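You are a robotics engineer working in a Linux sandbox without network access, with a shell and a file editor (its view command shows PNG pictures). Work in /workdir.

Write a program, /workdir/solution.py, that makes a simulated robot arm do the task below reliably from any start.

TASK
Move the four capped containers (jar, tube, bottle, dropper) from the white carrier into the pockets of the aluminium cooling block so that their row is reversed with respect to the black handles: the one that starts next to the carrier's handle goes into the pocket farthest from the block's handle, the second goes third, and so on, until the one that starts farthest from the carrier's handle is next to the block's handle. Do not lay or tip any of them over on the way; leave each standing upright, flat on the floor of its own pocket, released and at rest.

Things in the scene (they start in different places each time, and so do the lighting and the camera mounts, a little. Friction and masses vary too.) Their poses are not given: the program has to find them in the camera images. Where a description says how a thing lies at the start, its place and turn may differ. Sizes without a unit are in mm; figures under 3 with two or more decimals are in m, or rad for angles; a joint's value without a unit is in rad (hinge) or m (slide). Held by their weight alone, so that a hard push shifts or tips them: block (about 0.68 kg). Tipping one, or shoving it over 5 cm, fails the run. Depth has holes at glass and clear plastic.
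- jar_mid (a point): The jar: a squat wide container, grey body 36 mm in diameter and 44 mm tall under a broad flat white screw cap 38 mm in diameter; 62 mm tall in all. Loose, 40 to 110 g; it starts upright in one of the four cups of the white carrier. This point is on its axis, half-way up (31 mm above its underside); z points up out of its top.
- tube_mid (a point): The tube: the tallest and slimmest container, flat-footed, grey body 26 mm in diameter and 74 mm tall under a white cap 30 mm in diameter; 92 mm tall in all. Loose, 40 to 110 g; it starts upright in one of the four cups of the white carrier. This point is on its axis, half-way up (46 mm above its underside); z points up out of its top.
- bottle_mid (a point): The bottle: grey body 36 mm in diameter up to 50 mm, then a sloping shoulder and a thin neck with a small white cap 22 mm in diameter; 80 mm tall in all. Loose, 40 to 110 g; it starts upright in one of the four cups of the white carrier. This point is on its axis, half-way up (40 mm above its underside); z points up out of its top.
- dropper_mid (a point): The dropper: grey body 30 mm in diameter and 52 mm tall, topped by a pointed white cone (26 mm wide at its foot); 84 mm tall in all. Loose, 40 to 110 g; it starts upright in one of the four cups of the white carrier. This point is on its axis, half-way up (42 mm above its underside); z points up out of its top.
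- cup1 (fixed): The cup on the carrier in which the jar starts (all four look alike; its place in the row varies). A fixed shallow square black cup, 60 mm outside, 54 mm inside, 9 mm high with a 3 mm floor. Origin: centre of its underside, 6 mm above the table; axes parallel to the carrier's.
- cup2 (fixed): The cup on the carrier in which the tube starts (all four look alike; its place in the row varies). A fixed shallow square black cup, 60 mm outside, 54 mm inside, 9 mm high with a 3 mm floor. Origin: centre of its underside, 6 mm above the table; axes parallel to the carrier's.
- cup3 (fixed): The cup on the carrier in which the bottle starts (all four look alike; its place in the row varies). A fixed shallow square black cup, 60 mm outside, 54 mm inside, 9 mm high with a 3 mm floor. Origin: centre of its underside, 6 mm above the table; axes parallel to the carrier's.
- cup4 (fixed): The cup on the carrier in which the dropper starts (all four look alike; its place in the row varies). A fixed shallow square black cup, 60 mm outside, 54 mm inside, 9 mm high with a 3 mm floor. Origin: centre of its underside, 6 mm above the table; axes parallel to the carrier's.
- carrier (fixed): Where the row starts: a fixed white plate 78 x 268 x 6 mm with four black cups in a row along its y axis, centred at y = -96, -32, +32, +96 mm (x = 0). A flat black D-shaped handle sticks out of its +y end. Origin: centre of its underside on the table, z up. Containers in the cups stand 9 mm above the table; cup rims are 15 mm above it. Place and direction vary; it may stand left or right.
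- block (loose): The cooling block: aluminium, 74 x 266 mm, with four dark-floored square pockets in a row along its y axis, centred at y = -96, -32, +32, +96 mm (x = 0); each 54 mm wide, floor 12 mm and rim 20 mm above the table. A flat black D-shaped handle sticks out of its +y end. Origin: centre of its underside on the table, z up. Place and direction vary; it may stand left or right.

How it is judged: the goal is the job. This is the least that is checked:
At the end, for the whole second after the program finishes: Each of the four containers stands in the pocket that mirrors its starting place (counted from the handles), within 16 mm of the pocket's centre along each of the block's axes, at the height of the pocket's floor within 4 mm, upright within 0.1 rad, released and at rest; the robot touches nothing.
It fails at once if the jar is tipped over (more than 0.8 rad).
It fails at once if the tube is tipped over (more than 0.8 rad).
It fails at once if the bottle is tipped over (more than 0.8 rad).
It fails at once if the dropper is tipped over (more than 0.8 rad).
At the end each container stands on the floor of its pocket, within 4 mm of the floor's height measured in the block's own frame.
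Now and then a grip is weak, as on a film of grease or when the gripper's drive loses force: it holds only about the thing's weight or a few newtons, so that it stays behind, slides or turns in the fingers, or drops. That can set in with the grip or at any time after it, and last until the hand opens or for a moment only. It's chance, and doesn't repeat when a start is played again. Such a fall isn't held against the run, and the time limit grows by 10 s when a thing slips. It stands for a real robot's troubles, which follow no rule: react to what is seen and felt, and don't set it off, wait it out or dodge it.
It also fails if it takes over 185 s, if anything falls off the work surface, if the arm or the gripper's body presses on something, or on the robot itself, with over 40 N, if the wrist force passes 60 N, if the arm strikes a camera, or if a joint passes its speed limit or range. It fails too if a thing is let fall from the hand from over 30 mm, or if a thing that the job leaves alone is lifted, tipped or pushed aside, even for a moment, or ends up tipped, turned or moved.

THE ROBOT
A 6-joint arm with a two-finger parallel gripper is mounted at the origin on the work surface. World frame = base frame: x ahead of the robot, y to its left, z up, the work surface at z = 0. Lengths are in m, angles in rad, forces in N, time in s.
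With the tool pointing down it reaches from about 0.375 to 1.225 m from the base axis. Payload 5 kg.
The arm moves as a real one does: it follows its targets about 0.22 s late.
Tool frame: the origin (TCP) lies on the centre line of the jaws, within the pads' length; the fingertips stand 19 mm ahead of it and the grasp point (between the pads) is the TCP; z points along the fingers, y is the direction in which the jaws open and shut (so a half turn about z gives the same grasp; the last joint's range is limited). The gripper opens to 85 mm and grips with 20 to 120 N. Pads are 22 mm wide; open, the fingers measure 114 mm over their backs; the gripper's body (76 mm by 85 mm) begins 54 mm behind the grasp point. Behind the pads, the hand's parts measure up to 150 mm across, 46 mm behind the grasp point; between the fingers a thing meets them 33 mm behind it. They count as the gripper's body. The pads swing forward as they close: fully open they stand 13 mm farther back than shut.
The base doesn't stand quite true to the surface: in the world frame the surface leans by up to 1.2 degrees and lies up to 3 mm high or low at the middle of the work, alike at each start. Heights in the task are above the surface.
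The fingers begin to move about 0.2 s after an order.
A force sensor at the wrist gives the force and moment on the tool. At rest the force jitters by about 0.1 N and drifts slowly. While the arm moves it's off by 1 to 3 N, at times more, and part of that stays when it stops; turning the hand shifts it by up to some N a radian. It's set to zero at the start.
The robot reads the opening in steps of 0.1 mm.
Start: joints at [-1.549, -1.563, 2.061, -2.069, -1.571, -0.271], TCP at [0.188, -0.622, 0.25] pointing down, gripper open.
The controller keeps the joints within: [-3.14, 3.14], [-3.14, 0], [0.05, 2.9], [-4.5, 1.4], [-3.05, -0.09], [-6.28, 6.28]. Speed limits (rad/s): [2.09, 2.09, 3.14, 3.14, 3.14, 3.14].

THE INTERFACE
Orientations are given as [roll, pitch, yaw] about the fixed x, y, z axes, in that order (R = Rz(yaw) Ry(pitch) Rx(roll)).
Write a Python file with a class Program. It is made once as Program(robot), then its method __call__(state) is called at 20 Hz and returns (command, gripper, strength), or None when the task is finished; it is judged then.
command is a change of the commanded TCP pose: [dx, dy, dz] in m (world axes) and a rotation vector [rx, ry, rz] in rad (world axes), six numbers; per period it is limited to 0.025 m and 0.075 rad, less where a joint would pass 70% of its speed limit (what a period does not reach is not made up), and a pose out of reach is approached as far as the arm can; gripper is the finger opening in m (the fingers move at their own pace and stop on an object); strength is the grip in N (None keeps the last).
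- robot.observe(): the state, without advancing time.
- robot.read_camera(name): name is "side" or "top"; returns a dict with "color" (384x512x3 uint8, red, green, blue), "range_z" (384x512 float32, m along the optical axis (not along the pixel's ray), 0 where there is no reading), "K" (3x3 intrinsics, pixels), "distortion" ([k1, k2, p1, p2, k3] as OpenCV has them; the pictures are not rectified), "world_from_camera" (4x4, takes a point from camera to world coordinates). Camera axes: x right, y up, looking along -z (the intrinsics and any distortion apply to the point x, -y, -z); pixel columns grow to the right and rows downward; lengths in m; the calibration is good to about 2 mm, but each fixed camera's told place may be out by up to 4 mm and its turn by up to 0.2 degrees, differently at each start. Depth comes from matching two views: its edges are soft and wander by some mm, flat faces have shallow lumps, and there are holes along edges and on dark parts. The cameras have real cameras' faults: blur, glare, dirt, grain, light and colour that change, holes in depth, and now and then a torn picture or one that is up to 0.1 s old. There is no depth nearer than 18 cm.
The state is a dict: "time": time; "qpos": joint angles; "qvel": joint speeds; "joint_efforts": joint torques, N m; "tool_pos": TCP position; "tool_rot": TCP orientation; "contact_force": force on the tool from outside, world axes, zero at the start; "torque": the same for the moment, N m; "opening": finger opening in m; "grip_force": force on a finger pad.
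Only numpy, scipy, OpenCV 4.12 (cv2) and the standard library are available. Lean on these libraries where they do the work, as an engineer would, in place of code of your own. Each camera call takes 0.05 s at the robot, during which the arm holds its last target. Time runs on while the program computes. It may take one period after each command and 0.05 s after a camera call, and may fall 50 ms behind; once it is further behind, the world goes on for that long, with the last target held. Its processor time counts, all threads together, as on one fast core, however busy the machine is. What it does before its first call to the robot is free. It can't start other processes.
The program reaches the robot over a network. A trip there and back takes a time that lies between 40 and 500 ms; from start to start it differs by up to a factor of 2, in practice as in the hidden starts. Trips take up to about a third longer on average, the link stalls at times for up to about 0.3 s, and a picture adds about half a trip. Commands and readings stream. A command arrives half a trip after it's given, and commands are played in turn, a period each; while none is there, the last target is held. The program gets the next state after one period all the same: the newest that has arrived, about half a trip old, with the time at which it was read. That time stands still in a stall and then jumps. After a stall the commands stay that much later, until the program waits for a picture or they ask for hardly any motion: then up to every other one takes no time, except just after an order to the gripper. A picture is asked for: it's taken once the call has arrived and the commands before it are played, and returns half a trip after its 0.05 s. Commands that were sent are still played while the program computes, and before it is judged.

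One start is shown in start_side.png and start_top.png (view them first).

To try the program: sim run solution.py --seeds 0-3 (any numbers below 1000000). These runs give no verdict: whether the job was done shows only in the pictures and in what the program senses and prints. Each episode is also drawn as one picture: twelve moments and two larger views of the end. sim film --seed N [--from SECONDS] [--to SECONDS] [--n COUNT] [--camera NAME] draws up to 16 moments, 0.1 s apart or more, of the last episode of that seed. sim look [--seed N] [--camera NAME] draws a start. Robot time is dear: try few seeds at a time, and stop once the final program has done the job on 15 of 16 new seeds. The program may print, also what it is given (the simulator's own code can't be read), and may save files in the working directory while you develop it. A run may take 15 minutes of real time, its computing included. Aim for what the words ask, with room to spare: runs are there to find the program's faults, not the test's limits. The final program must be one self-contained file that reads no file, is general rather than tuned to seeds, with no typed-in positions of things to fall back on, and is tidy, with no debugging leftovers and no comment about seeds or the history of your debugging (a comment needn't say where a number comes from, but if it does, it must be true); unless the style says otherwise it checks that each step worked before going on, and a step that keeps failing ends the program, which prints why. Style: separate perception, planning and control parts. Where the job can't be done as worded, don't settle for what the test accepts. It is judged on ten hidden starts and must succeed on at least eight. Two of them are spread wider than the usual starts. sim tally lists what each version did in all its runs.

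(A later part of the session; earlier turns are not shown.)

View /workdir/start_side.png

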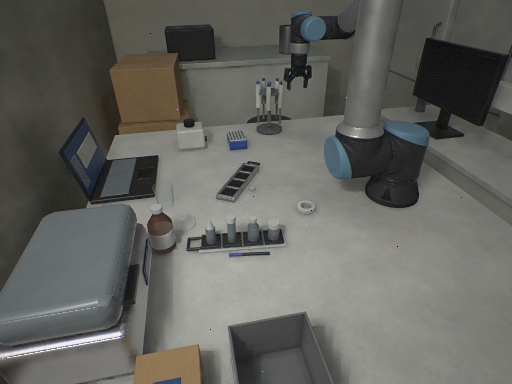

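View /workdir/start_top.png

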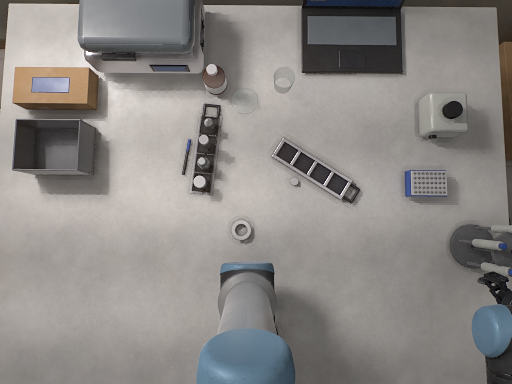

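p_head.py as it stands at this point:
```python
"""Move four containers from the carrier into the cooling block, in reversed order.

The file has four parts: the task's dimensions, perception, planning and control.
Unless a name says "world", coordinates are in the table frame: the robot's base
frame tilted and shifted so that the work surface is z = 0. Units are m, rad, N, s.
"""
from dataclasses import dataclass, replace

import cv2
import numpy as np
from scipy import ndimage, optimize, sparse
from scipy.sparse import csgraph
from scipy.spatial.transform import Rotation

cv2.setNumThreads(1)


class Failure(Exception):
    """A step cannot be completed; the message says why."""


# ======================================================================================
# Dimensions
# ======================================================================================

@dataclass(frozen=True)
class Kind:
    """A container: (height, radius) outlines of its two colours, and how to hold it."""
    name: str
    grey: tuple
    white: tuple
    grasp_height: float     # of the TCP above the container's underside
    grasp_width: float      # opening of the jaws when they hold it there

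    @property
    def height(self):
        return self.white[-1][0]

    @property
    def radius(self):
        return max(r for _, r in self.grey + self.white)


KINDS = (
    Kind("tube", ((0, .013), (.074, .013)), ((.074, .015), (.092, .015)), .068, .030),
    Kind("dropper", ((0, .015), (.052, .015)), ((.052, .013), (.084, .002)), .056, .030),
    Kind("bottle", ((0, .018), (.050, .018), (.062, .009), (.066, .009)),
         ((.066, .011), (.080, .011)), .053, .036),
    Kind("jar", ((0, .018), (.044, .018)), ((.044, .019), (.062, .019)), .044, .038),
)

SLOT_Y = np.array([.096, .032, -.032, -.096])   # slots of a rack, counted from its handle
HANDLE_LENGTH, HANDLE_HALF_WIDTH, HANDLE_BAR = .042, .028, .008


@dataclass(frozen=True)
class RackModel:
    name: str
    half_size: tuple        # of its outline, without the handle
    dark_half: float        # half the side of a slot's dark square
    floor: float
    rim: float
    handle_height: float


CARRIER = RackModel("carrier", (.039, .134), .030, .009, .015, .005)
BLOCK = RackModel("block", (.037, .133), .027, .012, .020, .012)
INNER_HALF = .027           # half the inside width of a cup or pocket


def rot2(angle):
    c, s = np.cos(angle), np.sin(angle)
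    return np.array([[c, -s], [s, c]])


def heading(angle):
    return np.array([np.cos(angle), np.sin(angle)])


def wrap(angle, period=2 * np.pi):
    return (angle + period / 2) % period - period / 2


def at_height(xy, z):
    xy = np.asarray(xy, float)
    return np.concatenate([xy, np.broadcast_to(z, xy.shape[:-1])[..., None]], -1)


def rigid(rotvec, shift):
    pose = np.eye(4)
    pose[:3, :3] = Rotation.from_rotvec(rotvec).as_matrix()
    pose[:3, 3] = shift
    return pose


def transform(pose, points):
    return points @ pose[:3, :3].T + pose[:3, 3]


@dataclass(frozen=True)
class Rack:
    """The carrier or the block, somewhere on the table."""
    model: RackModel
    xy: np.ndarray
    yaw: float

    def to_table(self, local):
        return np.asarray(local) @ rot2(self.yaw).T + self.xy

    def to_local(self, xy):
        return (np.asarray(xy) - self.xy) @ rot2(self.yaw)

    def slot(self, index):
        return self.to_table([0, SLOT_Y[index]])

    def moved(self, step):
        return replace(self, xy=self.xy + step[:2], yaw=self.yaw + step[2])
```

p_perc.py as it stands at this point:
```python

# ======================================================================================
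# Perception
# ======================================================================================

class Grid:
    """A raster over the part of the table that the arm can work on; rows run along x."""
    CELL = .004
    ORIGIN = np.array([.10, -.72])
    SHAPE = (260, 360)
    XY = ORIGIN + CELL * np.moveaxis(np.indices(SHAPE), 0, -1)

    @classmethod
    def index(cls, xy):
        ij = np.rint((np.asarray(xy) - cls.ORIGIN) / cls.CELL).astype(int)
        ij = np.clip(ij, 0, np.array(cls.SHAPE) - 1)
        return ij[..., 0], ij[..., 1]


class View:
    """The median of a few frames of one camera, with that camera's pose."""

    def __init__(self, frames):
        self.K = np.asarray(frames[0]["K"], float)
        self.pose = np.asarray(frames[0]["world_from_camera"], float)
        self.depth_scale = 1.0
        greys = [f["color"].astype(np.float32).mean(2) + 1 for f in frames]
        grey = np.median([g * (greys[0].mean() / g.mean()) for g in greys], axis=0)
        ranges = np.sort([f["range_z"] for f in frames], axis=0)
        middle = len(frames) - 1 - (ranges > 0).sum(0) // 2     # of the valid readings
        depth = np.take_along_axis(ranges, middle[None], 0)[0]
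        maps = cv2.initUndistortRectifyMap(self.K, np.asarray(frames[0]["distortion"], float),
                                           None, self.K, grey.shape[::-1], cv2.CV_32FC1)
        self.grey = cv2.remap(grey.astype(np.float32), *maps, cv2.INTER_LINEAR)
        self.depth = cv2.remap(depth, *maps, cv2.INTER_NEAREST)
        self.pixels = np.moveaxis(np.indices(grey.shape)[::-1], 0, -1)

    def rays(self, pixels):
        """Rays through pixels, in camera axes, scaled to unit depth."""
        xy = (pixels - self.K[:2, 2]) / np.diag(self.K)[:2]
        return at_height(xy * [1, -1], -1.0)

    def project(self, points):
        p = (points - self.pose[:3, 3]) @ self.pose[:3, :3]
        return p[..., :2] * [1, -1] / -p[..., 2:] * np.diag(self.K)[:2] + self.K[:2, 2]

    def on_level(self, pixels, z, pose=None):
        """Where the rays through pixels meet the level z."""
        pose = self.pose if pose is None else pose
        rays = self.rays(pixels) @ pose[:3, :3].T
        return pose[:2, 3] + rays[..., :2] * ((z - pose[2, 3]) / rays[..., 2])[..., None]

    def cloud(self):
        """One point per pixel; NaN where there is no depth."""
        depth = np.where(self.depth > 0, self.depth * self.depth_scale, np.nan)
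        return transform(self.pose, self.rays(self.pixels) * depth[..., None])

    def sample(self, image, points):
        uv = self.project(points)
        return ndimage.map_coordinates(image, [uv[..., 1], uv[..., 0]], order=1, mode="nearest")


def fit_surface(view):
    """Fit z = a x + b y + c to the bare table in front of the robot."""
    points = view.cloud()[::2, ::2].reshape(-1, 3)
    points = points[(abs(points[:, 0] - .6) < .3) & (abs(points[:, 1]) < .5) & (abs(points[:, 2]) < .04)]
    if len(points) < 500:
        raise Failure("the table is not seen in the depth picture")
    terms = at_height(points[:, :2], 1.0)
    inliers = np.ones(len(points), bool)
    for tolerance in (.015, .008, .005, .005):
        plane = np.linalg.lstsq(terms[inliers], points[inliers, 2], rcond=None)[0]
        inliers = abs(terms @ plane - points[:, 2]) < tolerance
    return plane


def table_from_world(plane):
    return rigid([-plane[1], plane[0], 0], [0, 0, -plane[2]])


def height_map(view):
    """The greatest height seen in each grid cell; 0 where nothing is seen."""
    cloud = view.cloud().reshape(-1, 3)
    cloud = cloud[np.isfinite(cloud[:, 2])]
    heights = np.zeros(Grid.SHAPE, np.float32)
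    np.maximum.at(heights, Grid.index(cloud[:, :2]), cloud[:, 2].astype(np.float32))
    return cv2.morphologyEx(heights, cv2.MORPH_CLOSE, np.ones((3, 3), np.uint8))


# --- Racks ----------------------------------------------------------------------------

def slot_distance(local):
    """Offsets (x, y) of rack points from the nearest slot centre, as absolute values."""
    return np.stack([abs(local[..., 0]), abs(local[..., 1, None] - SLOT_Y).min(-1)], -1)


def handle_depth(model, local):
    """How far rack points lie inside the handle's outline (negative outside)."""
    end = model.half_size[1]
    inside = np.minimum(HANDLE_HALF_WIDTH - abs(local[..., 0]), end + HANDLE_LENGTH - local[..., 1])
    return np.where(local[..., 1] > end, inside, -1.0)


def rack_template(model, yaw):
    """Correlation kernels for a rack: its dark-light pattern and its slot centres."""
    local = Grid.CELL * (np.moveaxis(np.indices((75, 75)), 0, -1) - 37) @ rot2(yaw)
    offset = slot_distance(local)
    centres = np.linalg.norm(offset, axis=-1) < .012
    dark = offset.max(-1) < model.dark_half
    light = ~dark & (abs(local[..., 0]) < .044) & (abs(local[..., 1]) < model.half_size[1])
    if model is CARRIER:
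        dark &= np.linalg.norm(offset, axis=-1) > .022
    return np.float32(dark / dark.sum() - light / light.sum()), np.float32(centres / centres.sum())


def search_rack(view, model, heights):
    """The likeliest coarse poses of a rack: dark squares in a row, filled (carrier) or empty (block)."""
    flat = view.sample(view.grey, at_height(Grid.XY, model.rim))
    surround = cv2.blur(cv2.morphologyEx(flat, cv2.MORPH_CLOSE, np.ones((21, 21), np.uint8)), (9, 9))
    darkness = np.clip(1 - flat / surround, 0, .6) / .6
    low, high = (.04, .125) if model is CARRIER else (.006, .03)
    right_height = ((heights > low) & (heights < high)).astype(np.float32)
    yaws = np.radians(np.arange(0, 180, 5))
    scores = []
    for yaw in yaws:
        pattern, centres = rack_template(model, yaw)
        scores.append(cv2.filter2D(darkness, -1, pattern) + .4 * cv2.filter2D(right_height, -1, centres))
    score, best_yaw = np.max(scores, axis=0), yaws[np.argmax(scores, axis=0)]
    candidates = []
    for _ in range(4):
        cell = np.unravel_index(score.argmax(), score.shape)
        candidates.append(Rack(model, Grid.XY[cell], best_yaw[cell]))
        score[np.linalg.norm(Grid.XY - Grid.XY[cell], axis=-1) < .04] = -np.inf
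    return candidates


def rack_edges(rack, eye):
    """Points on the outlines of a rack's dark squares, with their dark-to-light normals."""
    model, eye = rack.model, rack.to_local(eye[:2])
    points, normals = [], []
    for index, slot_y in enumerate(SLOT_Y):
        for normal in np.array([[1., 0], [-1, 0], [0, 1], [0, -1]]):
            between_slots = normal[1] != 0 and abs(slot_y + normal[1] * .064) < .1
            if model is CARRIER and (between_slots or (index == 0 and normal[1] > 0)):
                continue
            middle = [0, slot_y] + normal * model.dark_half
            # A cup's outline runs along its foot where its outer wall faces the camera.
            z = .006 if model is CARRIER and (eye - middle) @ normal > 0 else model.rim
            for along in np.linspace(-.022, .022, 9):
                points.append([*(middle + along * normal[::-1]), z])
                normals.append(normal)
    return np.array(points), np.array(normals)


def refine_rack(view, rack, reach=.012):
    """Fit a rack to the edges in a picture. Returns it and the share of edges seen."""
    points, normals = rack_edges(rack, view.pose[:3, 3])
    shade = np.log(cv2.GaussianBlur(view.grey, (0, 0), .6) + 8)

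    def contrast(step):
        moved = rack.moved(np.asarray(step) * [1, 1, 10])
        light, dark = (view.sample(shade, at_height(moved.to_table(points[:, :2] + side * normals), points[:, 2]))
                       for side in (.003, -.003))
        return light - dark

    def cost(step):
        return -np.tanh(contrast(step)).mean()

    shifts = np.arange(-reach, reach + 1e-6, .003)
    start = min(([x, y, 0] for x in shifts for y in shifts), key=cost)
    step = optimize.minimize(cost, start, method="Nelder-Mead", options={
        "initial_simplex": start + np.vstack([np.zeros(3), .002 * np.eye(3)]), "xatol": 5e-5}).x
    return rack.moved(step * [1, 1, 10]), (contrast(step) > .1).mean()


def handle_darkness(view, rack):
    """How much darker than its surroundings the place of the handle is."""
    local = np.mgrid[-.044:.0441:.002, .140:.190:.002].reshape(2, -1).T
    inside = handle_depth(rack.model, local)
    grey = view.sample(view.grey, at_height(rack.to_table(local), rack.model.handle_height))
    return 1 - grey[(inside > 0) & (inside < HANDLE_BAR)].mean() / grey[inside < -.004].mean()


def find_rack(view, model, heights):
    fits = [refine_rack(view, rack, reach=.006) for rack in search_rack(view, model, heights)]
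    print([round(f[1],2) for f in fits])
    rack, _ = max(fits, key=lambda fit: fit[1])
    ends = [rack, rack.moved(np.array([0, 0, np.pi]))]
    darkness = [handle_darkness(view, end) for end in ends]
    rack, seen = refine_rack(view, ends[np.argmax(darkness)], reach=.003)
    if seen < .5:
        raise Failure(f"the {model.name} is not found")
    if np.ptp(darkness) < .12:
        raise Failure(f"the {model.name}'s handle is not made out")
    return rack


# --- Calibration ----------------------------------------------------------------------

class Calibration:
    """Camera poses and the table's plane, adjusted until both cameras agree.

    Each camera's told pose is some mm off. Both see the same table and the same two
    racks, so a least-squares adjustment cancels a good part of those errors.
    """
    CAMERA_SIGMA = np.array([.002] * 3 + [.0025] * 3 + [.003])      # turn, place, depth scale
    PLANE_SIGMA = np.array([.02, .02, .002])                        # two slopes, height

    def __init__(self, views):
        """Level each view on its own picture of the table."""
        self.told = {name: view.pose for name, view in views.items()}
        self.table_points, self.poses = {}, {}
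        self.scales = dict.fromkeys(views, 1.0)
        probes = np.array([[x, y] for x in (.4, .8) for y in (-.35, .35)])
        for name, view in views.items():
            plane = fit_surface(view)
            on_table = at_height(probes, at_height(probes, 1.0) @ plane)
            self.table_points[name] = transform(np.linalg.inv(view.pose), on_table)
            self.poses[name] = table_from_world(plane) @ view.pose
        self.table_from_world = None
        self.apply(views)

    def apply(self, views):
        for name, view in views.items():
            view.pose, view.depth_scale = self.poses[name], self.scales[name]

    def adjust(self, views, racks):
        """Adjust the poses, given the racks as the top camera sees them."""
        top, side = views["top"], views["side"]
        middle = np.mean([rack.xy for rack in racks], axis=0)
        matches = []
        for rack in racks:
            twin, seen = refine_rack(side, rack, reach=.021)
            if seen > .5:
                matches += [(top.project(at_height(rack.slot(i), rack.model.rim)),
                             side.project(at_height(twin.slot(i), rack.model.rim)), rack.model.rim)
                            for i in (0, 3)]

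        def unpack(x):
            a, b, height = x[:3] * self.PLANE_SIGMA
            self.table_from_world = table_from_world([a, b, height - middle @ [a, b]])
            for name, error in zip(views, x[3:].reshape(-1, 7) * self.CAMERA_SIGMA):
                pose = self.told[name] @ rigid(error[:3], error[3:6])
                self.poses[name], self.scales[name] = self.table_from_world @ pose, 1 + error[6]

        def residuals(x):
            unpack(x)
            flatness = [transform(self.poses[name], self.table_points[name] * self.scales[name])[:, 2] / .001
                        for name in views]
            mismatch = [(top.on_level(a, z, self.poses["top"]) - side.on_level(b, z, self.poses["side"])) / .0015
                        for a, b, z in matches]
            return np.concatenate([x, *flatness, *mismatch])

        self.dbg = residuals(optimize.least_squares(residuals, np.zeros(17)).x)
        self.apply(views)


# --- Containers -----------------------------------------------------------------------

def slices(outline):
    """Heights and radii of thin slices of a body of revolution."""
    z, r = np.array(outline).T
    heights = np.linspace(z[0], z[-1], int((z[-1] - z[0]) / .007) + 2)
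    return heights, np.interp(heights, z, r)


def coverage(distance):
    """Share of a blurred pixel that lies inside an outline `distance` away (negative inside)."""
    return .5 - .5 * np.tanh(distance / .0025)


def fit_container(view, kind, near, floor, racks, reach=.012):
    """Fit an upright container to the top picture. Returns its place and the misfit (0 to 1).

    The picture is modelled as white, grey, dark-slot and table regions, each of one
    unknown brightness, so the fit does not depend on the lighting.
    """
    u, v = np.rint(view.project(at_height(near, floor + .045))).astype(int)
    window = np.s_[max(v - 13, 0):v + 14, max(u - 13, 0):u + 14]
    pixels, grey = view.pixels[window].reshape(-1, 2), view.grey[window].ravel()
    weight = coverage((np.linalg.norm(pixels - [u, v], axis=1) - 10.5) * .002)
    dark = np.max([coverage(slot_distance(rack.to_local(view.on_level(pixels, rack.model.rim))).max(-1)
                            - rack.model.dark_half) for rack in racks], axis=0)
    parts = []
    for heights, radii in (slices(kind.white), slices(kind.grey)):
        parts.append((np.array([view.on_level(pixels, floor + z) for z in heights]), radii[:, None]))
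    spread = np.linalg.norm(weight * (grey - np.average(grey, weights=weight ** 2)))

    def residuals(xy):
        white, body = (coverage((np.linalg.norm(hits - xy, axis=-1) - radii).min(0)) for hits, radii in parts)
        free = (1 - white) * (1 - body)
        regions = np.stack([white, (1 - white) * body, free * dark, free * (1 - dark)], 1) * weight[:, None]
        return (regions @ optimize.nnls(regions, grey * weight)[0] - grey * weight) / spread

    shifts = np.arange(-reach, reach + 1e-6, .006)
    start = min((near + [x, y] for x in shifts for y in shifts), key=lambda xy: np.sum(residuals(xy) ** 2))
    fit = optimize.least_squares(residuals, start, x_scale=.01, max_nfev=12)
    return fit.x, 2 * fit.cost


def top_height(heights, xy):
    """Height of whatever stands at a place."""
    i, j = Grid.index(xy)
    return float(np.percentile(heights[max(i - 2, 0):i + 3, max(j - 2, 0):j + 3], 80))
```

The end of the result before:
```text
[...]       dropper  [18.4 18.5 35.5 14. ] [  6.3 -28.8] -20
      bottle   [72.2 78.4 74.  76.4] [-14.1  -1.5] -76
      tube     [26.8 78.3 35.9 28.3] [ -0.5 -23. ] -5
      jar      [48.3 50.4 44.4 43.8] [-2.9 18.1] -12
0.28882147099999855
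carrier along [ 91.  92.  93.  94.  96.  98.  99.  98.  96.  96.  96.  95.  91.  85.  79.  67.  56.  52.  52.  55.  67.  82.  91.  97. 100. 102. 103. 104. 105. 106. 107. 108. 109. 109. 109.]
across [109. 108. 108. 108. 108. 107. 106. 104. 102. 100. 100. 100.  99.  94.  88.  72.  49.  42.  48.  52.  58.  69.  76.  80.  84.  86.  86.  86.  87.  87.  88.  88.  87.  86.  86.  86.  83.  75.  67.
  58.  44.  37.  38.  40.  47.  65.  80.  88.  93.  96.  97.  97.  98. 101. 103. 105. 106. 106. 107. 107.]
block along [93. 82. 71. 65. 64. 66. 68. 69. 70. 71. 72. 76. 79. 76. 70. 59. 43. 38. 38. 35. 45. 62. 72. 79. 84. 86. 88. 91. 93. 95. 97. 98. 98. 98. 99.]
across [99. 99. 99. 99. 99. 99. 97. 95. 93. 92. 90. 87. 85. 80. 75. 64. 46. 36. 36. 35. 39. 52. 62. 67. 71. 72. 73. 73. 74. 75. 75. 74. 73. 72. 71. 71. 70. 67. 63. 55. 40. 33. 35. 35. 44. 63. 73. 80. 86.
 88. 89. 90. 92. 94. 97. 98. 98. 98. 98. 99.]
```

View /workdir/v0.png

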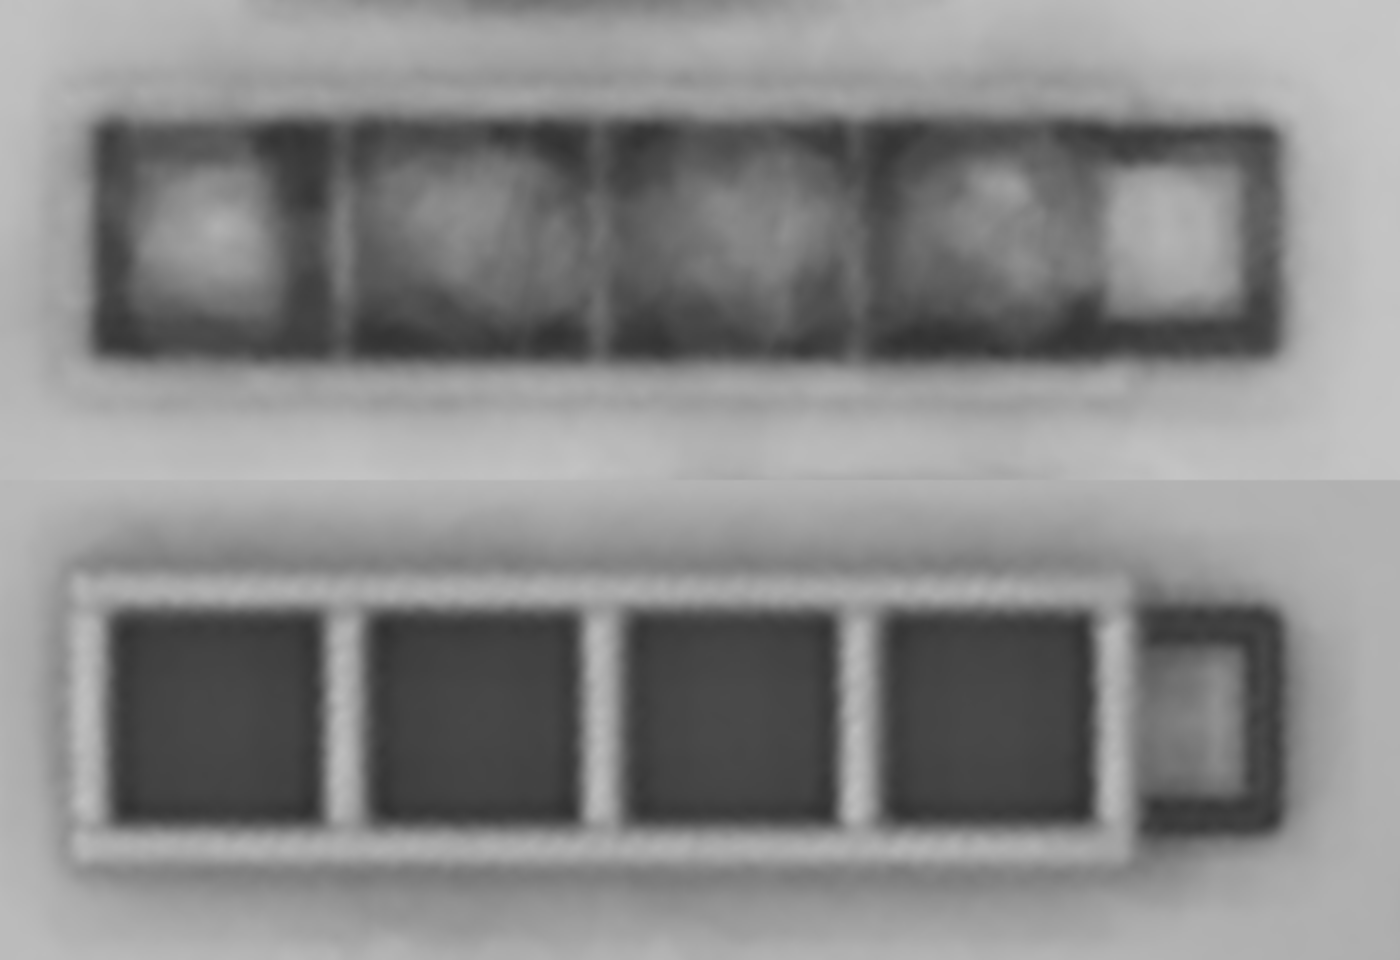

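```bash
cd /workdir; python3 - <<'E'
s=open('p_head.py').read()
s=s.replace("HANDLE_LENGTH, HANDLE_HALF_WIDTH, HANDLE_BAR = .042, .028, .008","HANDLE_END, HANDLE_HALF_WIDTH, HANDLE_BAR = .171, .029, .010    # measured in top pictures")
open('p_head.py','w').write(s)
s=open('p_perc.py').read()
s=s.replace('''    end = model.half_size[1]
    inside = np.minimum(HANDLE_HALF_WIDTH - abs(local[..., 0]), end + HANDLE_LENGTH - local[..., 1])
    return np.where(local[..., 1] > end, inside, -1.0)''','''    inside = np.minimum(HANDLE_HALF_WIDTH - abs(local[..., 0]), HANDLE_END - local[..., 1])
    return np.where(local[..., 1] > model.half_size[1], inside, -1.0)''')
s=s.replace('''                normals.append(normal)
    return np.array(points)''','''                normals.append(normal)
    if model is CARRIER:        # containers hide most of its cross edges, so the handle helps
        for along in np.linspace(-.016, .016, 7):
            points += [[along, HANDLE_END, model.handle_height],
                       [along, HANDLE_END - HANDLE_BAR, model.handle_height]]
            normals += [[0, 1], [0, -1]]
    return np.array(points)''')
s=s.replace('''    low, high = (.04, .125) if model is CARRIER else (.006, .03)
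    right_height = ((heights > low) & (heights < high)).astype(np.float32)
''','''    low, high = (.04, .125) if model is CARRIER else (.006, .03)
    right_height = ((heights > low) & (heights < high)).astype(np.float32)
''')
s=s.replace("candidates.append(Rack(model, Grid.XY[cell], best_yaw[cell]))","candidates.append((Rack(model, Grid.XY[cell], best_yaw[cell]), score[cell]))")
s=s.replace('''"""The likeliest coarse poses of a rack: dark squares in a row, filled (carrier) or empty (block)."""''','''"""Coarse poses of a rack, with scores: a row of dark squares, filled (carrier) or empty (block)."""''')
a=s.index('def find_rack'); b=s.index('# --- Calib')
s=s[:a]+'''def find_rack(view, model, heights):
    """Locate a rack in the top view, with its y axis towards its handle."""
    fits = []
    for rack, score in search_rack(view, model, heights):
        ends = [rack, rack.moved(np.array([0, 0, np.pi]))]
        rack, seen = refine_rack(view, max(ends, key=lambda end: handle_darkness(view, end)), reach=.009)
        fits.append((2 * score + seen, seen, rack))
    print([(round(f[0],2),round(f[1],2)) for f in fits]) #DBG
    _, seen, rack = max(fits, key=lambda fit: fit[0])
    if seen < .5:
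        raise Failure(f"the {model.name} is not found")
    if handle_darkness(view, rack) < handle_darkness(view, rack.moved(np.array([0, 0, np.pi]))) + .12:
        raise Failure(f"the {model.name}'s handle is not made out")
    return rack


'''+s[b:]
open('p_perc.py','w').write(s)
E
python3 t1.py | sed 's/np.float64//g;s/array//g;s/np.float32//g'
```

```text
[((2.96), (0.99)), ((2.54), (0.93)), ((2.15), (0.74)), ((1.45), (0.19))]
[((2.83), (1.0)), ((2.45), (0.86)), ((2.26), (0.81)), ((2.17), (0.72))]
data/cap_00.pkl t 1.0 [(([ 475.4, -118. ]), ([-4.7, -0.6]), (-0.5), (0.71)), (([465.3, 266.2]), ([-2.6,  4.8]), (-0.1), (1.0))]
   adj [(([-1.5, -0.3]), (1.0), (0.6), (0.01)), (([-1.1,  2.8]), (1.0), (0.47), (0.02))] plane [ 2.3 16.8  1.9] res [ 1.3  0.3 -0.1  1.8 -1.2 -1.   0.  -1.4] maxprior 2.2
      dropper  [20.7 12.1 14.8 40.2] [ 3.9 -2.8] -20
      tube     [ 7.3  8.9 18.8 28.3] [ 1.4 -1.3] -6
      bottle   [23.7 22.9 13.8 27.3] [ 0.3 -2.4] -5
      jar      [25.4 27.8 13.7 13.8] [4.2 3. ] 4
[((2.61), (0.93)), ((2.16), (0.75)), ((1.49), (0.21)), ((1.57), (0.32))]
[((2.88), (1.0)), ((2.6), (0.88)), ((2.23), (0.8)), ((1.91), (0.53))]
data/cap_01.pkl t 0.98 [(([590.8, 129.3]), ([-0.4,  4. ]), (-0.1), (0.8)), (([ 536.1, -203.3]), ([1.2, 6.2]), (-0.2), (0.99))]
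   adj [(([-0. ,  1.5]), (0.92), (0.52), (0.0)), (([-0. ,  0.3]), (1.0), (0.59), (0.01))] plane [ 5.3 13.2  1.9] res [ 0.5  0.5  0.9  0.9 -0.5 -0.4 -0.8 -1.3] maxprior 1.1
      bottle   [39.4 17.6 15.2 50.9] [-0.9  1.2] -4
      tube     [ 7.2 11.7 19.  23.1] [ 0.8 -3.3] -2
      dropper  [21.3 16.9 18.4 29.9] [ 3.  -2.3] -21
      jar      [20.3 16.3  9.8  4.8] [0.6 1.9] -1
[((2.53), (1.0)), ((1.64), (0.22)), ((1.76), (0.35)), ((1.89), (0.51))]
[((3.03), (1.0)), ((2.75), (0.93)), ((2.4), (0.81)), ((1.77), (0.35))]
data/cap_02.pkl t 0.97 [(([ 553.6, -225.2]), ([-0., -1.]), (0.1), (0.87)), (([608. , 246.4]), ([ 0.1, -0.5]), (0.4), (1.0))]
   adj [(([ 0. , -0.1]), (1.0), (0.66), (0.02)), (([-0.1, -0.1]), (1.0), (0.59), (-0.01))] plane [ 7.3 15.7 -0.6] res [-0.  -0.3  0.2  0.1 -0.6 -0.2  0.5  0.4] maxprior 0.5
      tube     [10.1 17.2 23.1 26. ] [-3.   3.5] -1
      dropper  [22.6 14.7 18.7 40.1] [ 1.8 -2.1] -21
      jar      [21.9 20.4 11.3  6.7] [-1.   0.7] 0
      bottle   [20.5 22.7 10.6 20.3] [ 0.4 -2.1] -6
[((2.48), (0.95)), ((1.75), (0.38)), ((2.18), (0.87)), ((1.68), (0.38))]
[((2.88), (1.0)), ((2.59), (0.88)), ((1.99), (0.31)), ((1.96), (0.31))]
data/cap_03.pkl t 0.97 [(([450.6, 251.2]), ([ 3. , -6.2]), (-0.1), (0.87)), (([ 642.7, -267.3]), ([ 4.6, -4.7]), (0.4), (0.97))]
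   adj [(([ 1.4, -3.2]), (0.95), (0.55), (0.0)), (([ 1.8, -3.6]), (1.0), (0.55), (0.02))] plane [ 2.1 17.4  1. ] res [ 0.4  0.3 -0.2  0.8  0.1 -0.5 -0.6 -0.1] maxprior 0.8
      bottle   [27.8 21.7 13.5 32.6] [2.5 2.4] -4
      dropper  [31.1 22.5 22.1 50.4] [ 1.9 -3.5] -20
      jar      [20.7 18.8 17.6  8.5] [ 1.2 -1.9] 4
      tube     [ 5.5 10.5 13.8 10.5] [ 1.4 -5.9] -3
[((2.64), (1.0)), ((1.83), (0.38)), ((1.82), (0.42)), ((2.04), (0.71))]
[((2.95), (1.0)), ((2.73), (0.91)), ((2.02), (0.29)), ((2.06), (0.35))]
data/cap_04.pkl t 0.96 [(([ 538. , -125.6]), ([ 3.4, -1.4]), (-0.0), (0.87)), (([437.9, 256.2]), ([ 1.2, -0.9]), (0.4), (1.0))]
   adj [(([0.9, 0.4]), (1.0), (0.61), (-0.05)), (([ 0.6, -0. ]), (1.0), (0.6), (0.02))] plane [ 2.7 15.8 -0.7] res [-0.5  0.2 -0.9  0.2  0.4 -0.5  0.8  0.2] maxprior 0.5
      jar      [25.5 22.5 15.4 11.6] [0.7 4.3] -2
      tube     [10.3 12.6 21.3 33.8] [1.  0.8] -3
      bottle   [22.6 21.6 13.4 25.6] [-0.9  3.5] -9
      dropper  [18.5 13.7 16.3 41.9] [ 2.2 -3.9] -17
[((2.5), (0.98)), ((1.76), (0.38)), ((1.52), (0.23)), ((1.65), (0.38))]
[((2.99), (1.0)), ((2.64), (0.91)), ((2.2), (0.75)), ((1.68), (0.3))]
data/cap_05.pkl t 0.96 [(([535.5, 179.4]), ([2.1, 1.5]), (0.2), (0.83)), (([659.8, -80.4]), ([2.1, 4.7]), (0.3), (0.99))]
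   adj [(([0.6, 0.6]), (0.98), (0.59), (0.0)), (([0.9, 0. ]), (1.0), (0.59), (-0.01))] plane [ 3.4 17.5  1.6] res [-0.2  1.1 -0.2  1.3 -0.3 -1.1  0.5 -1.3] maxprior 1.0
      jar      [21.7 23.1 17.4 12.2] [-2.7  3.9] 2
      tube     [10.1 12.8 22.  36.7] [ 1.3 -3.9] -5
      dropper  [23.2 13.8 14.7 40.6] [-4.4  1.1] -20
      bottle   [26.1 14.7  9.7 37.3] [-4.3 -1.5] -7
[((2.62), (0.96)), ((1.89), (0.38)), ((2.4), (0.95)), ((1.6), (0.29))]
[((2.87), (1.0)), ((2.61), (0.91)), ((1.87), (0.3)), ((1.81), (0.26))]
data/cap_06.pkl t 0.94 [(([ 468. , -237.8]), ([-0.5,  4.7]), (-0.9), (0.81)), (([655. , 250.9]), ([1.9, 5.7]), (-0.6), (1.0))]
   adj [(([0.9, 2.4]), (0.96), (0.59), (0.01)), (([1.8, 3. ]), (1.0), (0.63), (0.02))] plane [ 6.2 14.   0.8] res [-0.3  1.4  1.3 -0.8 -0.9  0.2 -0.2 -1.2] maxprior 0.7
      bottle   [24.5 23.8 11.4 26.9] [-0.4  0. ] -8
      dropper  [28.3 19.9 19.1 48.9] [ 0.8 -2.1] -18
      tube     [13.4 15.7 25.5 38.2] [ 0.2 -2. ] -5
      jar      [24.4 21.7 16.3  9.1] [-4.5  2.2] 1
[((2.5), (0.85)), ((2.29), (0.89)), ((1.87), (0.56)), ((1.49), (0.31))]
[((2.96), (1.0)), ((2.77), (0.95)), ((2.01), (0.33)), ((2.25), (0.62))]
data/cap_07.pkl t 0.96 [(([471.1, 322.1]), ([ 2.8, -0.2]), (-0.1), (0.81)), (([ 481.2, -307.2]), ([ 3.3, -2.2]), (0.4), (0.96))]
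   adj [(([1.3, 0.1]), (0.85), (0.61), (0.05)), (([ 1.4, -0.4]), (1.0), (0.61), (0.0))] plane [ 5.4 15.6  0.1] res [ 0.  -0.  -0.2 -0.5 -0.5  0.9  0.3 -0.3] maxprior 0.5
      bottle   [34.9 25.3 18.2 43. ] [ 0.9 -0.8] -6
      jar      [22.4 22.  13.   9. ] [-2.8  4.4] 2
      dropper  [21.8 14.2 17.7 34.3] [ 2.8 -1.2] -20
      tube     [ 5.5 12.  17.1 14.3] [-3.5 -1.3] 0
[((2.31), (0.84)), ((1.92), (0.65)), ((1.45), (0.19)), ((1.59), (0.37))]
[((3.06), (1.0)), ((2.66), (0.91)), ((2.42), (0.81)), ((1.91), (0.31))]
data/cap_08.pkl t 0.96 [(([ 576.1, -235.3]), ([-3.8, -6.3]), (0.3), (0.73)), (([592.5, 313.5]), ([-2. , -1.9]), (0.0), (1.0))]
   adj [(([-1.7, -2.7]), (0.82), (0.6), (0.08)), (([-0.7, -0.5]), (1.0), (0.61), (0.01))] plane [ 3.2 14.9  1.2] res [-0.2  1.1  1.2  0.   0.1 -0.2 -0.9 -0.8] maxprior 1.2
      dropper  [21.9 14.5 17.7 35.8] [ 3.7 -2.1] -17
      bottle   [29.4 21.2 10.2 34. ] [-4.   0.1] -12
      tube     [ 6.4 11.9 18.6 20.7] [0.2 0.1] 0
      jar      [22.9 21.4 13.1  5.9] [-1.8 -0.3] 2
[((2.7), (0.95)), ((2.39), (0.87)), ((1.6), (0.23)), ((1.94), (0.64))]
[((3.05), (1.0)), ((2.83), (0.91)), ((1.9), (0.33)), ((1.86), (0.31))]
data/cap_09.pkl t 0.95 [(([608.8, 120.6]), ([-3.8, -0.5]), (0.2), (0.84)), (([ 590.2, -154.4]), ([-1.2,  0. ]), (0.4), (1.0))]
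   adj [(([-2.4,  0.4]), (0.95), (0.56), (-0.02)), (([-2. ,  0.3]), (1.0), (0.59), (0.01))] plane [ 3.2 16.6 -0.7] res [ 0.9  0.8  1.2  0.4 -1.5 -0.3 -0.5 -0.6] maxprior 1.0
      tube     [ 8.8 10.4 20.  29.7] [-0.5  0.7] 3
      dropper  [21.6 15.9 17.7 41.3] [-1.6 -1.4] -16
      bottle   [29.9 24.4 15.7 32.1] [-1.3 -4. ] -7
      jar      [24.  22.6 13.6  6.9] [ 2.1 -0.8] 1
[((2.83), (1.0)), ((2.36), (0.81)), ((2.08), (0.62)), ((1.44), (0.15))]
[((3.0), (1.0)), ((2.75), (0.89)), ((2.26), (0.75)), ((1.78), (0.29))]
data/cap_10.pkl t 0.96 [(([ 514.2, -241.5]), ([-1.4,  2.9]), (0.1), (0.79)), (([488.7, 232.4]), ([-2. ,  4.5]), (0.4), (1.0))]
   adj [(([-0.8,  2.4]), (1.0), (0.63), (-0.01)), (([-1.1,  2.2]), (1.0), (0.58), (0.02))] plane [ 3.  18.  -0.8] res [-0.2  0.4 -0.1  0.6 -0.1 -0.3  0.6 -1.2] maxprior 0.6
      bottle   [34.3 26.3 19.1 38.1] [-2.6 -3.2] -9
      jar      [23.2 19.2 15.8  8.7] [-2.   0.5] 3
      tube     [ 8.9 11.9 20.4 30.9] [-2.7 -2.9] -4
      dropper  [21.3 12.7 13.5 43.7] [-1.7 -1.7] -19
[((2.55), (0.95)), ((1.52), (0.26)), ((1.81), (0.58)), ((2.15), (0.92))]
[((2.83), (1.0)), ((2.58), (0.9)), ((2.12), (0.75)), ((1.66), (0.31))]
data/cap_11.pkl t 0.95 [(([ 559.6, -216.7]), ([6.5, 2.2]), (-1.2), (0.78)), (([436.8, 189.7]), ([9.2, 4.6]), (0.1), (1.0))]
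   adj [(([4.8, 0.2]), (0.95), (0.44), (0.03)), (([5.2, 1.8]), (1.0), (0.49), (0.0))] plane [ 3.4 15.5  1.8] res [ 2.3  0.6 -1.   0.6 -1.4 -1.1 -0.7 -0.2] maxprior 1.0
      tube     [ 9.6 16.8 25.9 24.7] [ 1.4 -1.2] -5
      bottle   [33.5 27.1 16.6 33.8] [ 0.4 -2.9] -8
      jar      [22.5 18.7 13.6  8.4] [-1.4  2.7] 3
      dropper  [18.  12.1 15.9 36.3] [ 4.5 -3.1] -17
0.2754461859999999
carrier along [ 90.  89.  87.  88.  90.  93.  93.  92.  91.  91.  92.  93.  92.  88.  82.  69.  47.  37.  37.  38.  51.  75.  89.  95. 100. 101. 102. 102. 103. 104. 106. 107. 108. 108. 108.]
across [108. 108. 108. 107. 107. 107. 106. 105. 103. 102. 101. 102. 100.  96.  90.  77.  50.  38.  39.  40.  46.  63.  74.  80.  85.  86.  86.  87.  88.  88.  88.  88.  87.  87.  87.  88.  86.  81.  76.
  67.  47.  36.  38.  42.  51.  70.  85.  92.  97.  99.  99. 100. 101. 102. 104. 105. 106. 106. 106. 106.]
block along [94. 82. 71. 65. 64. 66. 68. 69. 70. 71. 72. 76. 80. 76. 71. 60. 43. 38. 38. 35. 44. 61. 72. 79. 84. 86. 88. 90. 93. 95. 97. 98. 98. 98. 99.]
across [99. 99. 99. 99. 99. 99. 97. 95. 93. 92. 90. 87. 85. 80. 75. 64. 46. 36. 36. 35. 39. 52. 62. 67. 71. 72. 73. 73. 74. 75. 76. 74. 73. 72. 71. 71. 70. 67. 63. 55. 40. 33. 35. 35. 44. 63. 73. 80. 86.
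 88. 89. 90. 92. 94. 97. 98. 98. 98. 98. 99.]
```

```bash
cd /workdir; python3 - <<'E'
s=open('p_perc.py').read()
s=s.replace("    print([(round(f[0],2),round(f[1],2)) for f in fits]) #DBG\n","").replace("2 * score + seen","3 * score + seen").replace("self.dbg = residuals(optimize.least_squares(residuals, np.zeros(17)).x)","unpack(optimize.least_squares(residuals, np.zeros(17)).x)")
s+='''

def obstacle_map(view):
    """Heights in the top view; what may hide behind large holes in depth counts as solid."""
    heights = height_map(view)
    holes = cv2.morphologyEx(np.uint8(view.depth == 0), cv2.MORPH_OPEN, np.ones((7, 7), np.uint8))
    for z in np.arange(.01, GLASS_HEIGHT, .02):
        cells = Grid.index(view.on_level(view.pixels[holes > 0], z))
        heights[cells] = np.maximum(heights[cells], z)
    return heights


@dataclass(frozen=True)
class Container:
    """Where a container is: the middle of its underside if it stands."""
    kind: Kind
    xy: np.ndarray
    floor: float


def identify_row(view, carrier, heights):
    """The four containers on the carrier, counted from its handle."""
    places, costs = np.zeros((4, 4, 2)), np.zeros((4, 4))
    for slot in range(4):
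        for k, kind in enumerate(KINDS):
            xy, misfit = fit_container(view, kind, carrier.slot(slot), CARRIER.floor, [carrier], reach=.006)
            height = top_height(heights, xy) - CARRIER.floor
            places[slot, k] = xy
            costs[slot, k] = misfit + min(((height - kind.seen_height) / .05) ** 2, .15)
    row = [Container(KINDS[k], places[slot, k], CARRIER.floor)
           for slot, k in zip(*optimize.linear_sum_assignment(costs))]
    for slot, container in enumerate(row):
        if np.linalg.norm(container.xy - carrier.slot(slot)) > .02:
            raise Failure(f"no container is made out in cup {slot + 1}")
    return row
'''
s=s.replace('''class Grid:''','''GLASS_HEIGHT = .14      # assumed for things that give no depth


class Grid:''')
open('p_perc.py','w').write(s)
s=open('p_head.py').read()
s=s.replace("    grasp_height: float ","    seen_height: float      # as the depth camera shows it, which rounds off thin tops\n    grasp_height: float ")
s=s.replace(".068, .030",".089, .068, .030").replace(".056, .030",".065, .056, .030").replace(".053, .036",".073, .053, .036").replace(".044, .038",".063, .042, .038")
open('p_head.py','w').write(s)
E
cat > p_plan.py <<'E'


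# ======================================================================================
# Planning
# ======================================================================================

# The hand as boxes: half-length along the pads, half-width across the jaws, and the height
# of the underside above the TCP. Fingers, linkage, body.
HAND_BOXES = ((.012, .048, -.019), (.020, .075, .020), (.040, .045, .054))
HAND_RADIUS = .080
APPROACH_OPENING = .066


@dataclass(frozen=True)
class Pose:
    """A TCP pose. The jaws open across `yaw`; `pitch` turns the hand about the jaws' axis."""
    xy: np.ndarray
    z: float
    yaw: float
    pitch: float = 0.0

    @property
    def position(self):
        return np.array([*self.xy, self.z])

    @property
    def rotation(self):
        return Rotation.from_euler("xyz", [np.pi, self.pitch, self.yaw])

    @property
    def bearing(self):
        return np.arctan2(self.xy[1], self.xy[0])


def between(a, b, share):
    """A pose on the way from a to b. The way curves round the base, to stay within reach."""
    start, end = (np.array([np.linalg.norm(p.xy), p.bearing, p.z, p.yaw, p.pitch]) for p in (a, b))
    radius, bearing, z, yaw, pitch = start + share * (end - start)
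    return Pose(radius * heading(bearing), z, yaw, pitch)


def hand_clearance(obstacles, pose, ignore):
    """Least sideways gap between the upright hand and anything but what stands at `ignore`."""
    near = np.linalg.norm(Grid.XY - pose.xy, axis=-1) < .13
    near &= np.linalg.norm(Grid.XY - ignore, axis=-1) > .034
    local, heights = abs((Grid.XY[near] - pose.xy) @ rot2(pose.yaw)), obstacles[near]
    gaps = [(local[heights > pose.z + underside - .006] - [length, width]).max(1)
            for length, width, underside in HAND_BOXES]
    return np.concatenate(gaps).min(initial=.05)


def plan_hand(obstacles, xy, z, preferred_yaw, current):
    """The pose at a place whose yaw leaves the hand most room, close to the preferred one."""
    def merit(turn):
        return min(hand_clearance(obstacles, Pose(xy, z, preferred_yaw + turn), xy), .02) - .008 * abs(turn)

    yaw = preferred_yaw + max(np.radians(np.arange(-90, 90, 10)), key=merit)
    yaw = current.yaw + wrap(yaw - current.yaw, np.pi)
    twist = yaw - np.arctan2(xy[1], xy[0])      # keeps the last joint far from its limits
    return Pose(xy, z, yaw - np.pi * np.sign(twist) * (abs(twist) > np.pi))


def travel_height(obstacles, a, b, hang):
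    """TCP height at which the hand, and what hangs `hang` below the TCP, clears the way from a to b."""
    way = np.zeros(Grid.SHAPE, np.uint8)
    way[Grid.index([between(a, b, share).xy for share in np.linspace(0, 1, 200)])] = 1
    distance = cv2.distanceTransform(1 - way, cv2.DIST_L2, 3) * Grid.CELL
    return .025 + max(obstacles[distance < .06].max() + hang,
                      obstacles[distance < HAND_RADIUS + .015].max() - HAND_BOXES[1][2], .05 + hang)

E
cat > p_ctrl.py <<'E'

# ======================================================================================
# Control
# ======================================================================================

PERIOD = .05
GRIP = 30.0


class Arm:
    """Motion primitives. Each is a generator that yields one command per period."""

    def __init__(self, state, table_from_world):
        self.state, self.frame = state, table_from_world
        self.turn = Rotation.from_matrix(table_from_world[:3, :3])
        self.opening = APPROACH_OPENING
        self.target = Pose(self.position[:2], self.position[2], state["tool_rot"][2])
        self.sent_position, self.sent_rotation = self.position, self.rotation

    @property
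    def position(self):
        return transform(self.frame, np.asarray(self.state["tool_pos"]))

    @property
    def rotation(self):
        return self.turn * Rotation.from_euler("xyz", self.state["tool_rot"])

    @property
    def force(self):
        return self.turn.apply(self.state["contact_force"])

    def command(self, pose):
        shift = np.clip(pose.position - self.sent_position, -.024, .024)
        turn = (pose.rotation * self.sent_rotation.inv()).as_rotvec()
        self.target, self.sent_position, self.sent_rotation = pose, self.sent_position + shift, pose.rotation
        return np.concatenate(self.turn.inv().apply([shift, turn])), self.opening, GRIP

    def wait(self, seconds):
        for _ in range(round(seconds / PERIOD)):
            yield self.command(self.target)

    def move(self, goal, speed=.35, stop=lambda: False):
        """Move smoothly to a pose. Returns False if `stop` ended the move early."""
        start = self.target
        length = 2 * np.linalg.norm(between(start, goal, .5).position - start.position)
        angle = np.hypot(goal.yaw - start.yaw, goal.pitch - start.pitch)
        seconds = max(np.pi / 2 * length / speed, np.pi / 2 * angle / 1.2, np.pi * np.sqrt(length / 2 / 1.2))
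        steps = int(seconds / PERIOD) + 1
        for step in range(1, steps + 1):
            if stop():
                return False
            yield self.command(between(start, goal, .5 - .5 * np.cos(np.pi * step / steps)))
        return True

    def settle(self):
        """Wait until the arm has reached its target."""
        for _ in range(50):
            if np.linalg.norm(self.position - self.target.position) < .0006 and abs(self.state["qvel"]).max() < .02:
                return
            yield self.command(self.target)
        print("unsettled", self.position - self.target.position)

    def lower(self, z, speed, limit):
        """Go down to a height, or until something pushes back. Returns the height of the touch."""
        rest = self.force[2]
        for _ in range(int((self.target.z - z) / speed / PERIOD) + 14):
            if self.force[2] - rest > limit:
                touch = self.position[2]
                yield self.command(replace(self.target, z=touch))
                return touch
            yield self.command(replace(self.target, z=max(z, self.target.z - speed * PERIOD)))
        return None

    def set_jaws(self, opening):
        """Open or close the jaws and wait until they stand still."""
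        self.opening = opening
        readings = []
        while len(readings) < 60:
            yield self.command(self.target)
            readings.append((self.state["time"], self.state["opening"]))
            recent = [w for t, w in readings if t >= readings[-1][0] - .2]
            moved = abs(readings[-1][1] - readings[0][1]) > .002 or len(readings) > 24
            if moved and len(set(t for t, _ in readings[-4:])) > 2 and len(recent) > 2 and np.ptp(recent) < .0004:
                return


class Program:
    def __init__(self, robot):
        self.robot, self.arm, self.job = robot, None, None

    def __call__(self, state):
        if self.arm:
            self.arm.state = state
        self.job = self.job or self.run(state)
        try:
            return next(self.job, None)
        except Failure as failure:
            print("Stopped:", failure)
            return None

    def view(self, name, count):
        return View([self.robot.read_camera(name) for _ in range(count)])

    def run(self, state):
        views = {name: self.view(name, 5) for name in ("top", "side")}
        top = views["top"]
        cal = Calibration(views)
        racks = [find_rack(top, m, height_map(top)) for m in (CARRIER, BLOCK)]
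        cal.adjust(views, racks)
        carrier, block = (refine_rack(top, r, .006)[0] for r in racks)
        obstacles = obstacle_map(top)
        row = identify_row(top, carrier, height_map(top))
        arm = self.arm = Arm(self.robot.observe(), cal.table_from_world)
        park = replace(arm.target, xy=.55 * heading(arm.target.bearing), z=.30)
        yield from arm.move(park)
        for kind in KINDS:
            slot = [c.kind for c in row].index(kind)
            c = row[slot]
            grasp = plan_hand(obstacles, c.xy, c.floor + kind.grasp_height, carrier.yaw + np.pi / 2, arm.target)
            place = plan_hand(obstacles, block.slot(3 - slot), BLOCK.floor + kind.grasp_height, block.yaw + np.pi / 2, grasp)
            z = travel_height(obstacles, grasp, place, kind.grasp_height)
            print(kind.name, 't %.1f z %.3f' % (arm.state['time'], z), 'turn %.2f %.2f' % (wrap(grasp.yaw - carrier.yaw - np.pi / 2, np.pi), wrap(place.yaw - block.yaw - np.pi / 2, np.pi)), 'clr %.3f %.3f' % (hand_clearance(obstacles, grasp, grasp.xy), hand_clearance(obstacles, place, place.xy)))
            yield from arm.move(replace(grasp, z=.25))
            yield from arm.move(replace(grasp, z=c.floor + kind.height + .03))
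            yield from arm.settle()
            touch = yield from arm.lower(grasp.z, .05, 8)
            yield from arm.set_jaws(0)
            w = arm.state['opening']
            yield from arm.move(replace(grasp, z=z), .2)
            yield from arm.move(replace(place, z=z))
            yield from arm.move(replace(place, z=place.z + .045), .2)
            yield from arm.settle()
            w2 = arm.state['opening']
            t2 = yield from arm.lower(place.z - .004, .02, 3)
            yield from arm.wait(.3)
            print('  touch', touch, 'w', w, w2, 'down', t2 and round((t2 - place.z) * 1e3, 1), 'F', arm.force.round(1))
            yield from arm.set_jaws(APPROACH_OPENING)
            yield from arm.move(replace(place, z=.25))
            yield from arm.move(replace(park, yaw=place.yaw + park.bearing - place.bearing))
            views = {"top": self.view("top", 3)}
            cal.apply(views)
            top = views["top"]
            obstacles = obstacle_map(top)
            b2, seen = refine_rack(top, block, .003)
            xy, mis = fit_container(top, kind, place.xy, BLOCK.floor, [block])
            print('  placed err', ((xy - place.xy) * 1e3).round(1), 'u1', heading(grasp.yaw).round(2), 'u2', heading(place.yaw).round(2), 'misfit %.2f h %.3f' % (mis, top_height(obstacles, xy) - BLOCK.floor - kind.seen_height), 'block', ((b2.xy - block.xy) * 1e3).round(1), round(seen, 2))
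        print('end', arm.state['time'])
E
cat > p_log.py <<'E'


import pickle, os
_P = Program
class _R:
    def __init__(s, r): s.r = r; s.frames = []; s.t = 0
    def observe(s): return s.r.observe()
    def read_camera(s, n):
        f = s.r.read_camera(n); s.frames.append((s.t, n, f)); return f
class Program(_P):
    def __init__(s, robot):
        s._r = _R(robot); s._log = []; super().__init__(s._r)
    def __call__(s, st):
        s._r.t = st['time']
        out = None
        try:
            out = super().__call__(st)
            s._log.append((dict(st), out))
        finally:
            if out is None:
                fn = 'logs/%03d.pkl' % os.getpid() if False else 'logs/%.5f.pkl' % s._r.frames[0][2]['world_from_camera'][0, 3]
                pickle.dump((s._log, s._r.frames), open(fn, 'wb')); print('log', fn)
        return out
E
mkdir -p logs; cat p_head.py p_perc.py p_plan.py p_ctrl.py p_log.py > dev.py; time sim run dev.py --seeds 0-1
```

```text
seed 0: ran (84.58 s, 1.48 s of it while the program computed)
  peaks (forces smoothed over 0.04 s; joint_speed as a share of its limit): {'wrist_N': 59.55, 'joint_speed': 0.34}
  printed:
    tube t 4.0 z 0.190 turn 0.00 0.00 clr 0.037 0.050
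      touch None w 0.027975999999999997 0.027975999999999997 down -0.6 F [-7.9 -4.8 13.9]
      placed err [5.4 4.4] u1 [ 0.1  -0.99] u2 [ 0.99 -0.13] misfit 0.13 h -0.000 block [ 0.  -0.1] 0.96
    dropper t 22.8 z 0.188 turn 0.00 0.00 clr 0.050 0.023
      touch None w 0.027663999999999998 0.027663999999999998 down -0.4 F [-5.1 -1.8 11.2]
      placed err [5.4 3.5] u1 [ 0.1  -0.99] u2 [ 0.99 -0.13] misfit 0.19 h 0.002 block [0.2 0.1] 0.94
    bottle t 43.0 z 0.183 turn 0.00 0.00 clr 0.028 0.040
      touch None w 0.034631999999999996 0.034631999999999996 down -0.6 F [-4.7 -1.8 15.7]
      placed err [5.6 5.9] u1 [ 0.1  -0.99] u2 [ 0.99 -0.13] misfit 0.23 h -0.001 block [0.2 0.1] 0.92
    jar t 63.0 z 0.155 turn 0.00 0.00 clr 0.050 0.035
      touch None w 0.036191999999999995 0.036191999999999995 down -0.7 F [-5.4 -2.  10.9]
      placed err [5.7 5.7] u1 [ 0.1  -0.99] u2 [ 0.99 -0.13] misfit 0.20 h -0.001 block [0.3 0.2] 0.88
    end 82.575
    log logs/0.38203.pkl
seed 1: stopped at 40.94 s: the force at the wrist passed 60 N (40.94 s, 1.27 s of it while the program computed)
  peaks (forces smoothed over 0.04 s; joint_speed as a share of its limit): {'wrist_N': 60.06, 'joint_speed': 0.31}
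  printed:
    tube t 4.2 z 0.197 turn 0.00 0.00 clr 0.035 0.050
      touch None w 0.027975999999999997 0.027975999999999997 down 1.0 F [-2.5 -1.5  7.1]
      placed err [-3.8 -0.7] u1 [-0.32 -0.95] u2 [-0.54 -0.84] misfit 0.13 h -0.004 block [ 0.1 -0.1] 0.97
    dropper t 25.0 z 0.181 turn 0.00 0.00 clr 0.033 0.050
seed 0 drawn, picture: /workdir/pics/film_14_0.png
seed 1 drawn, picture: /workdir/pics/film_14_1.png
2 run

real	0m58.101s
user	0m0.025s
sys	0m0.000s
```

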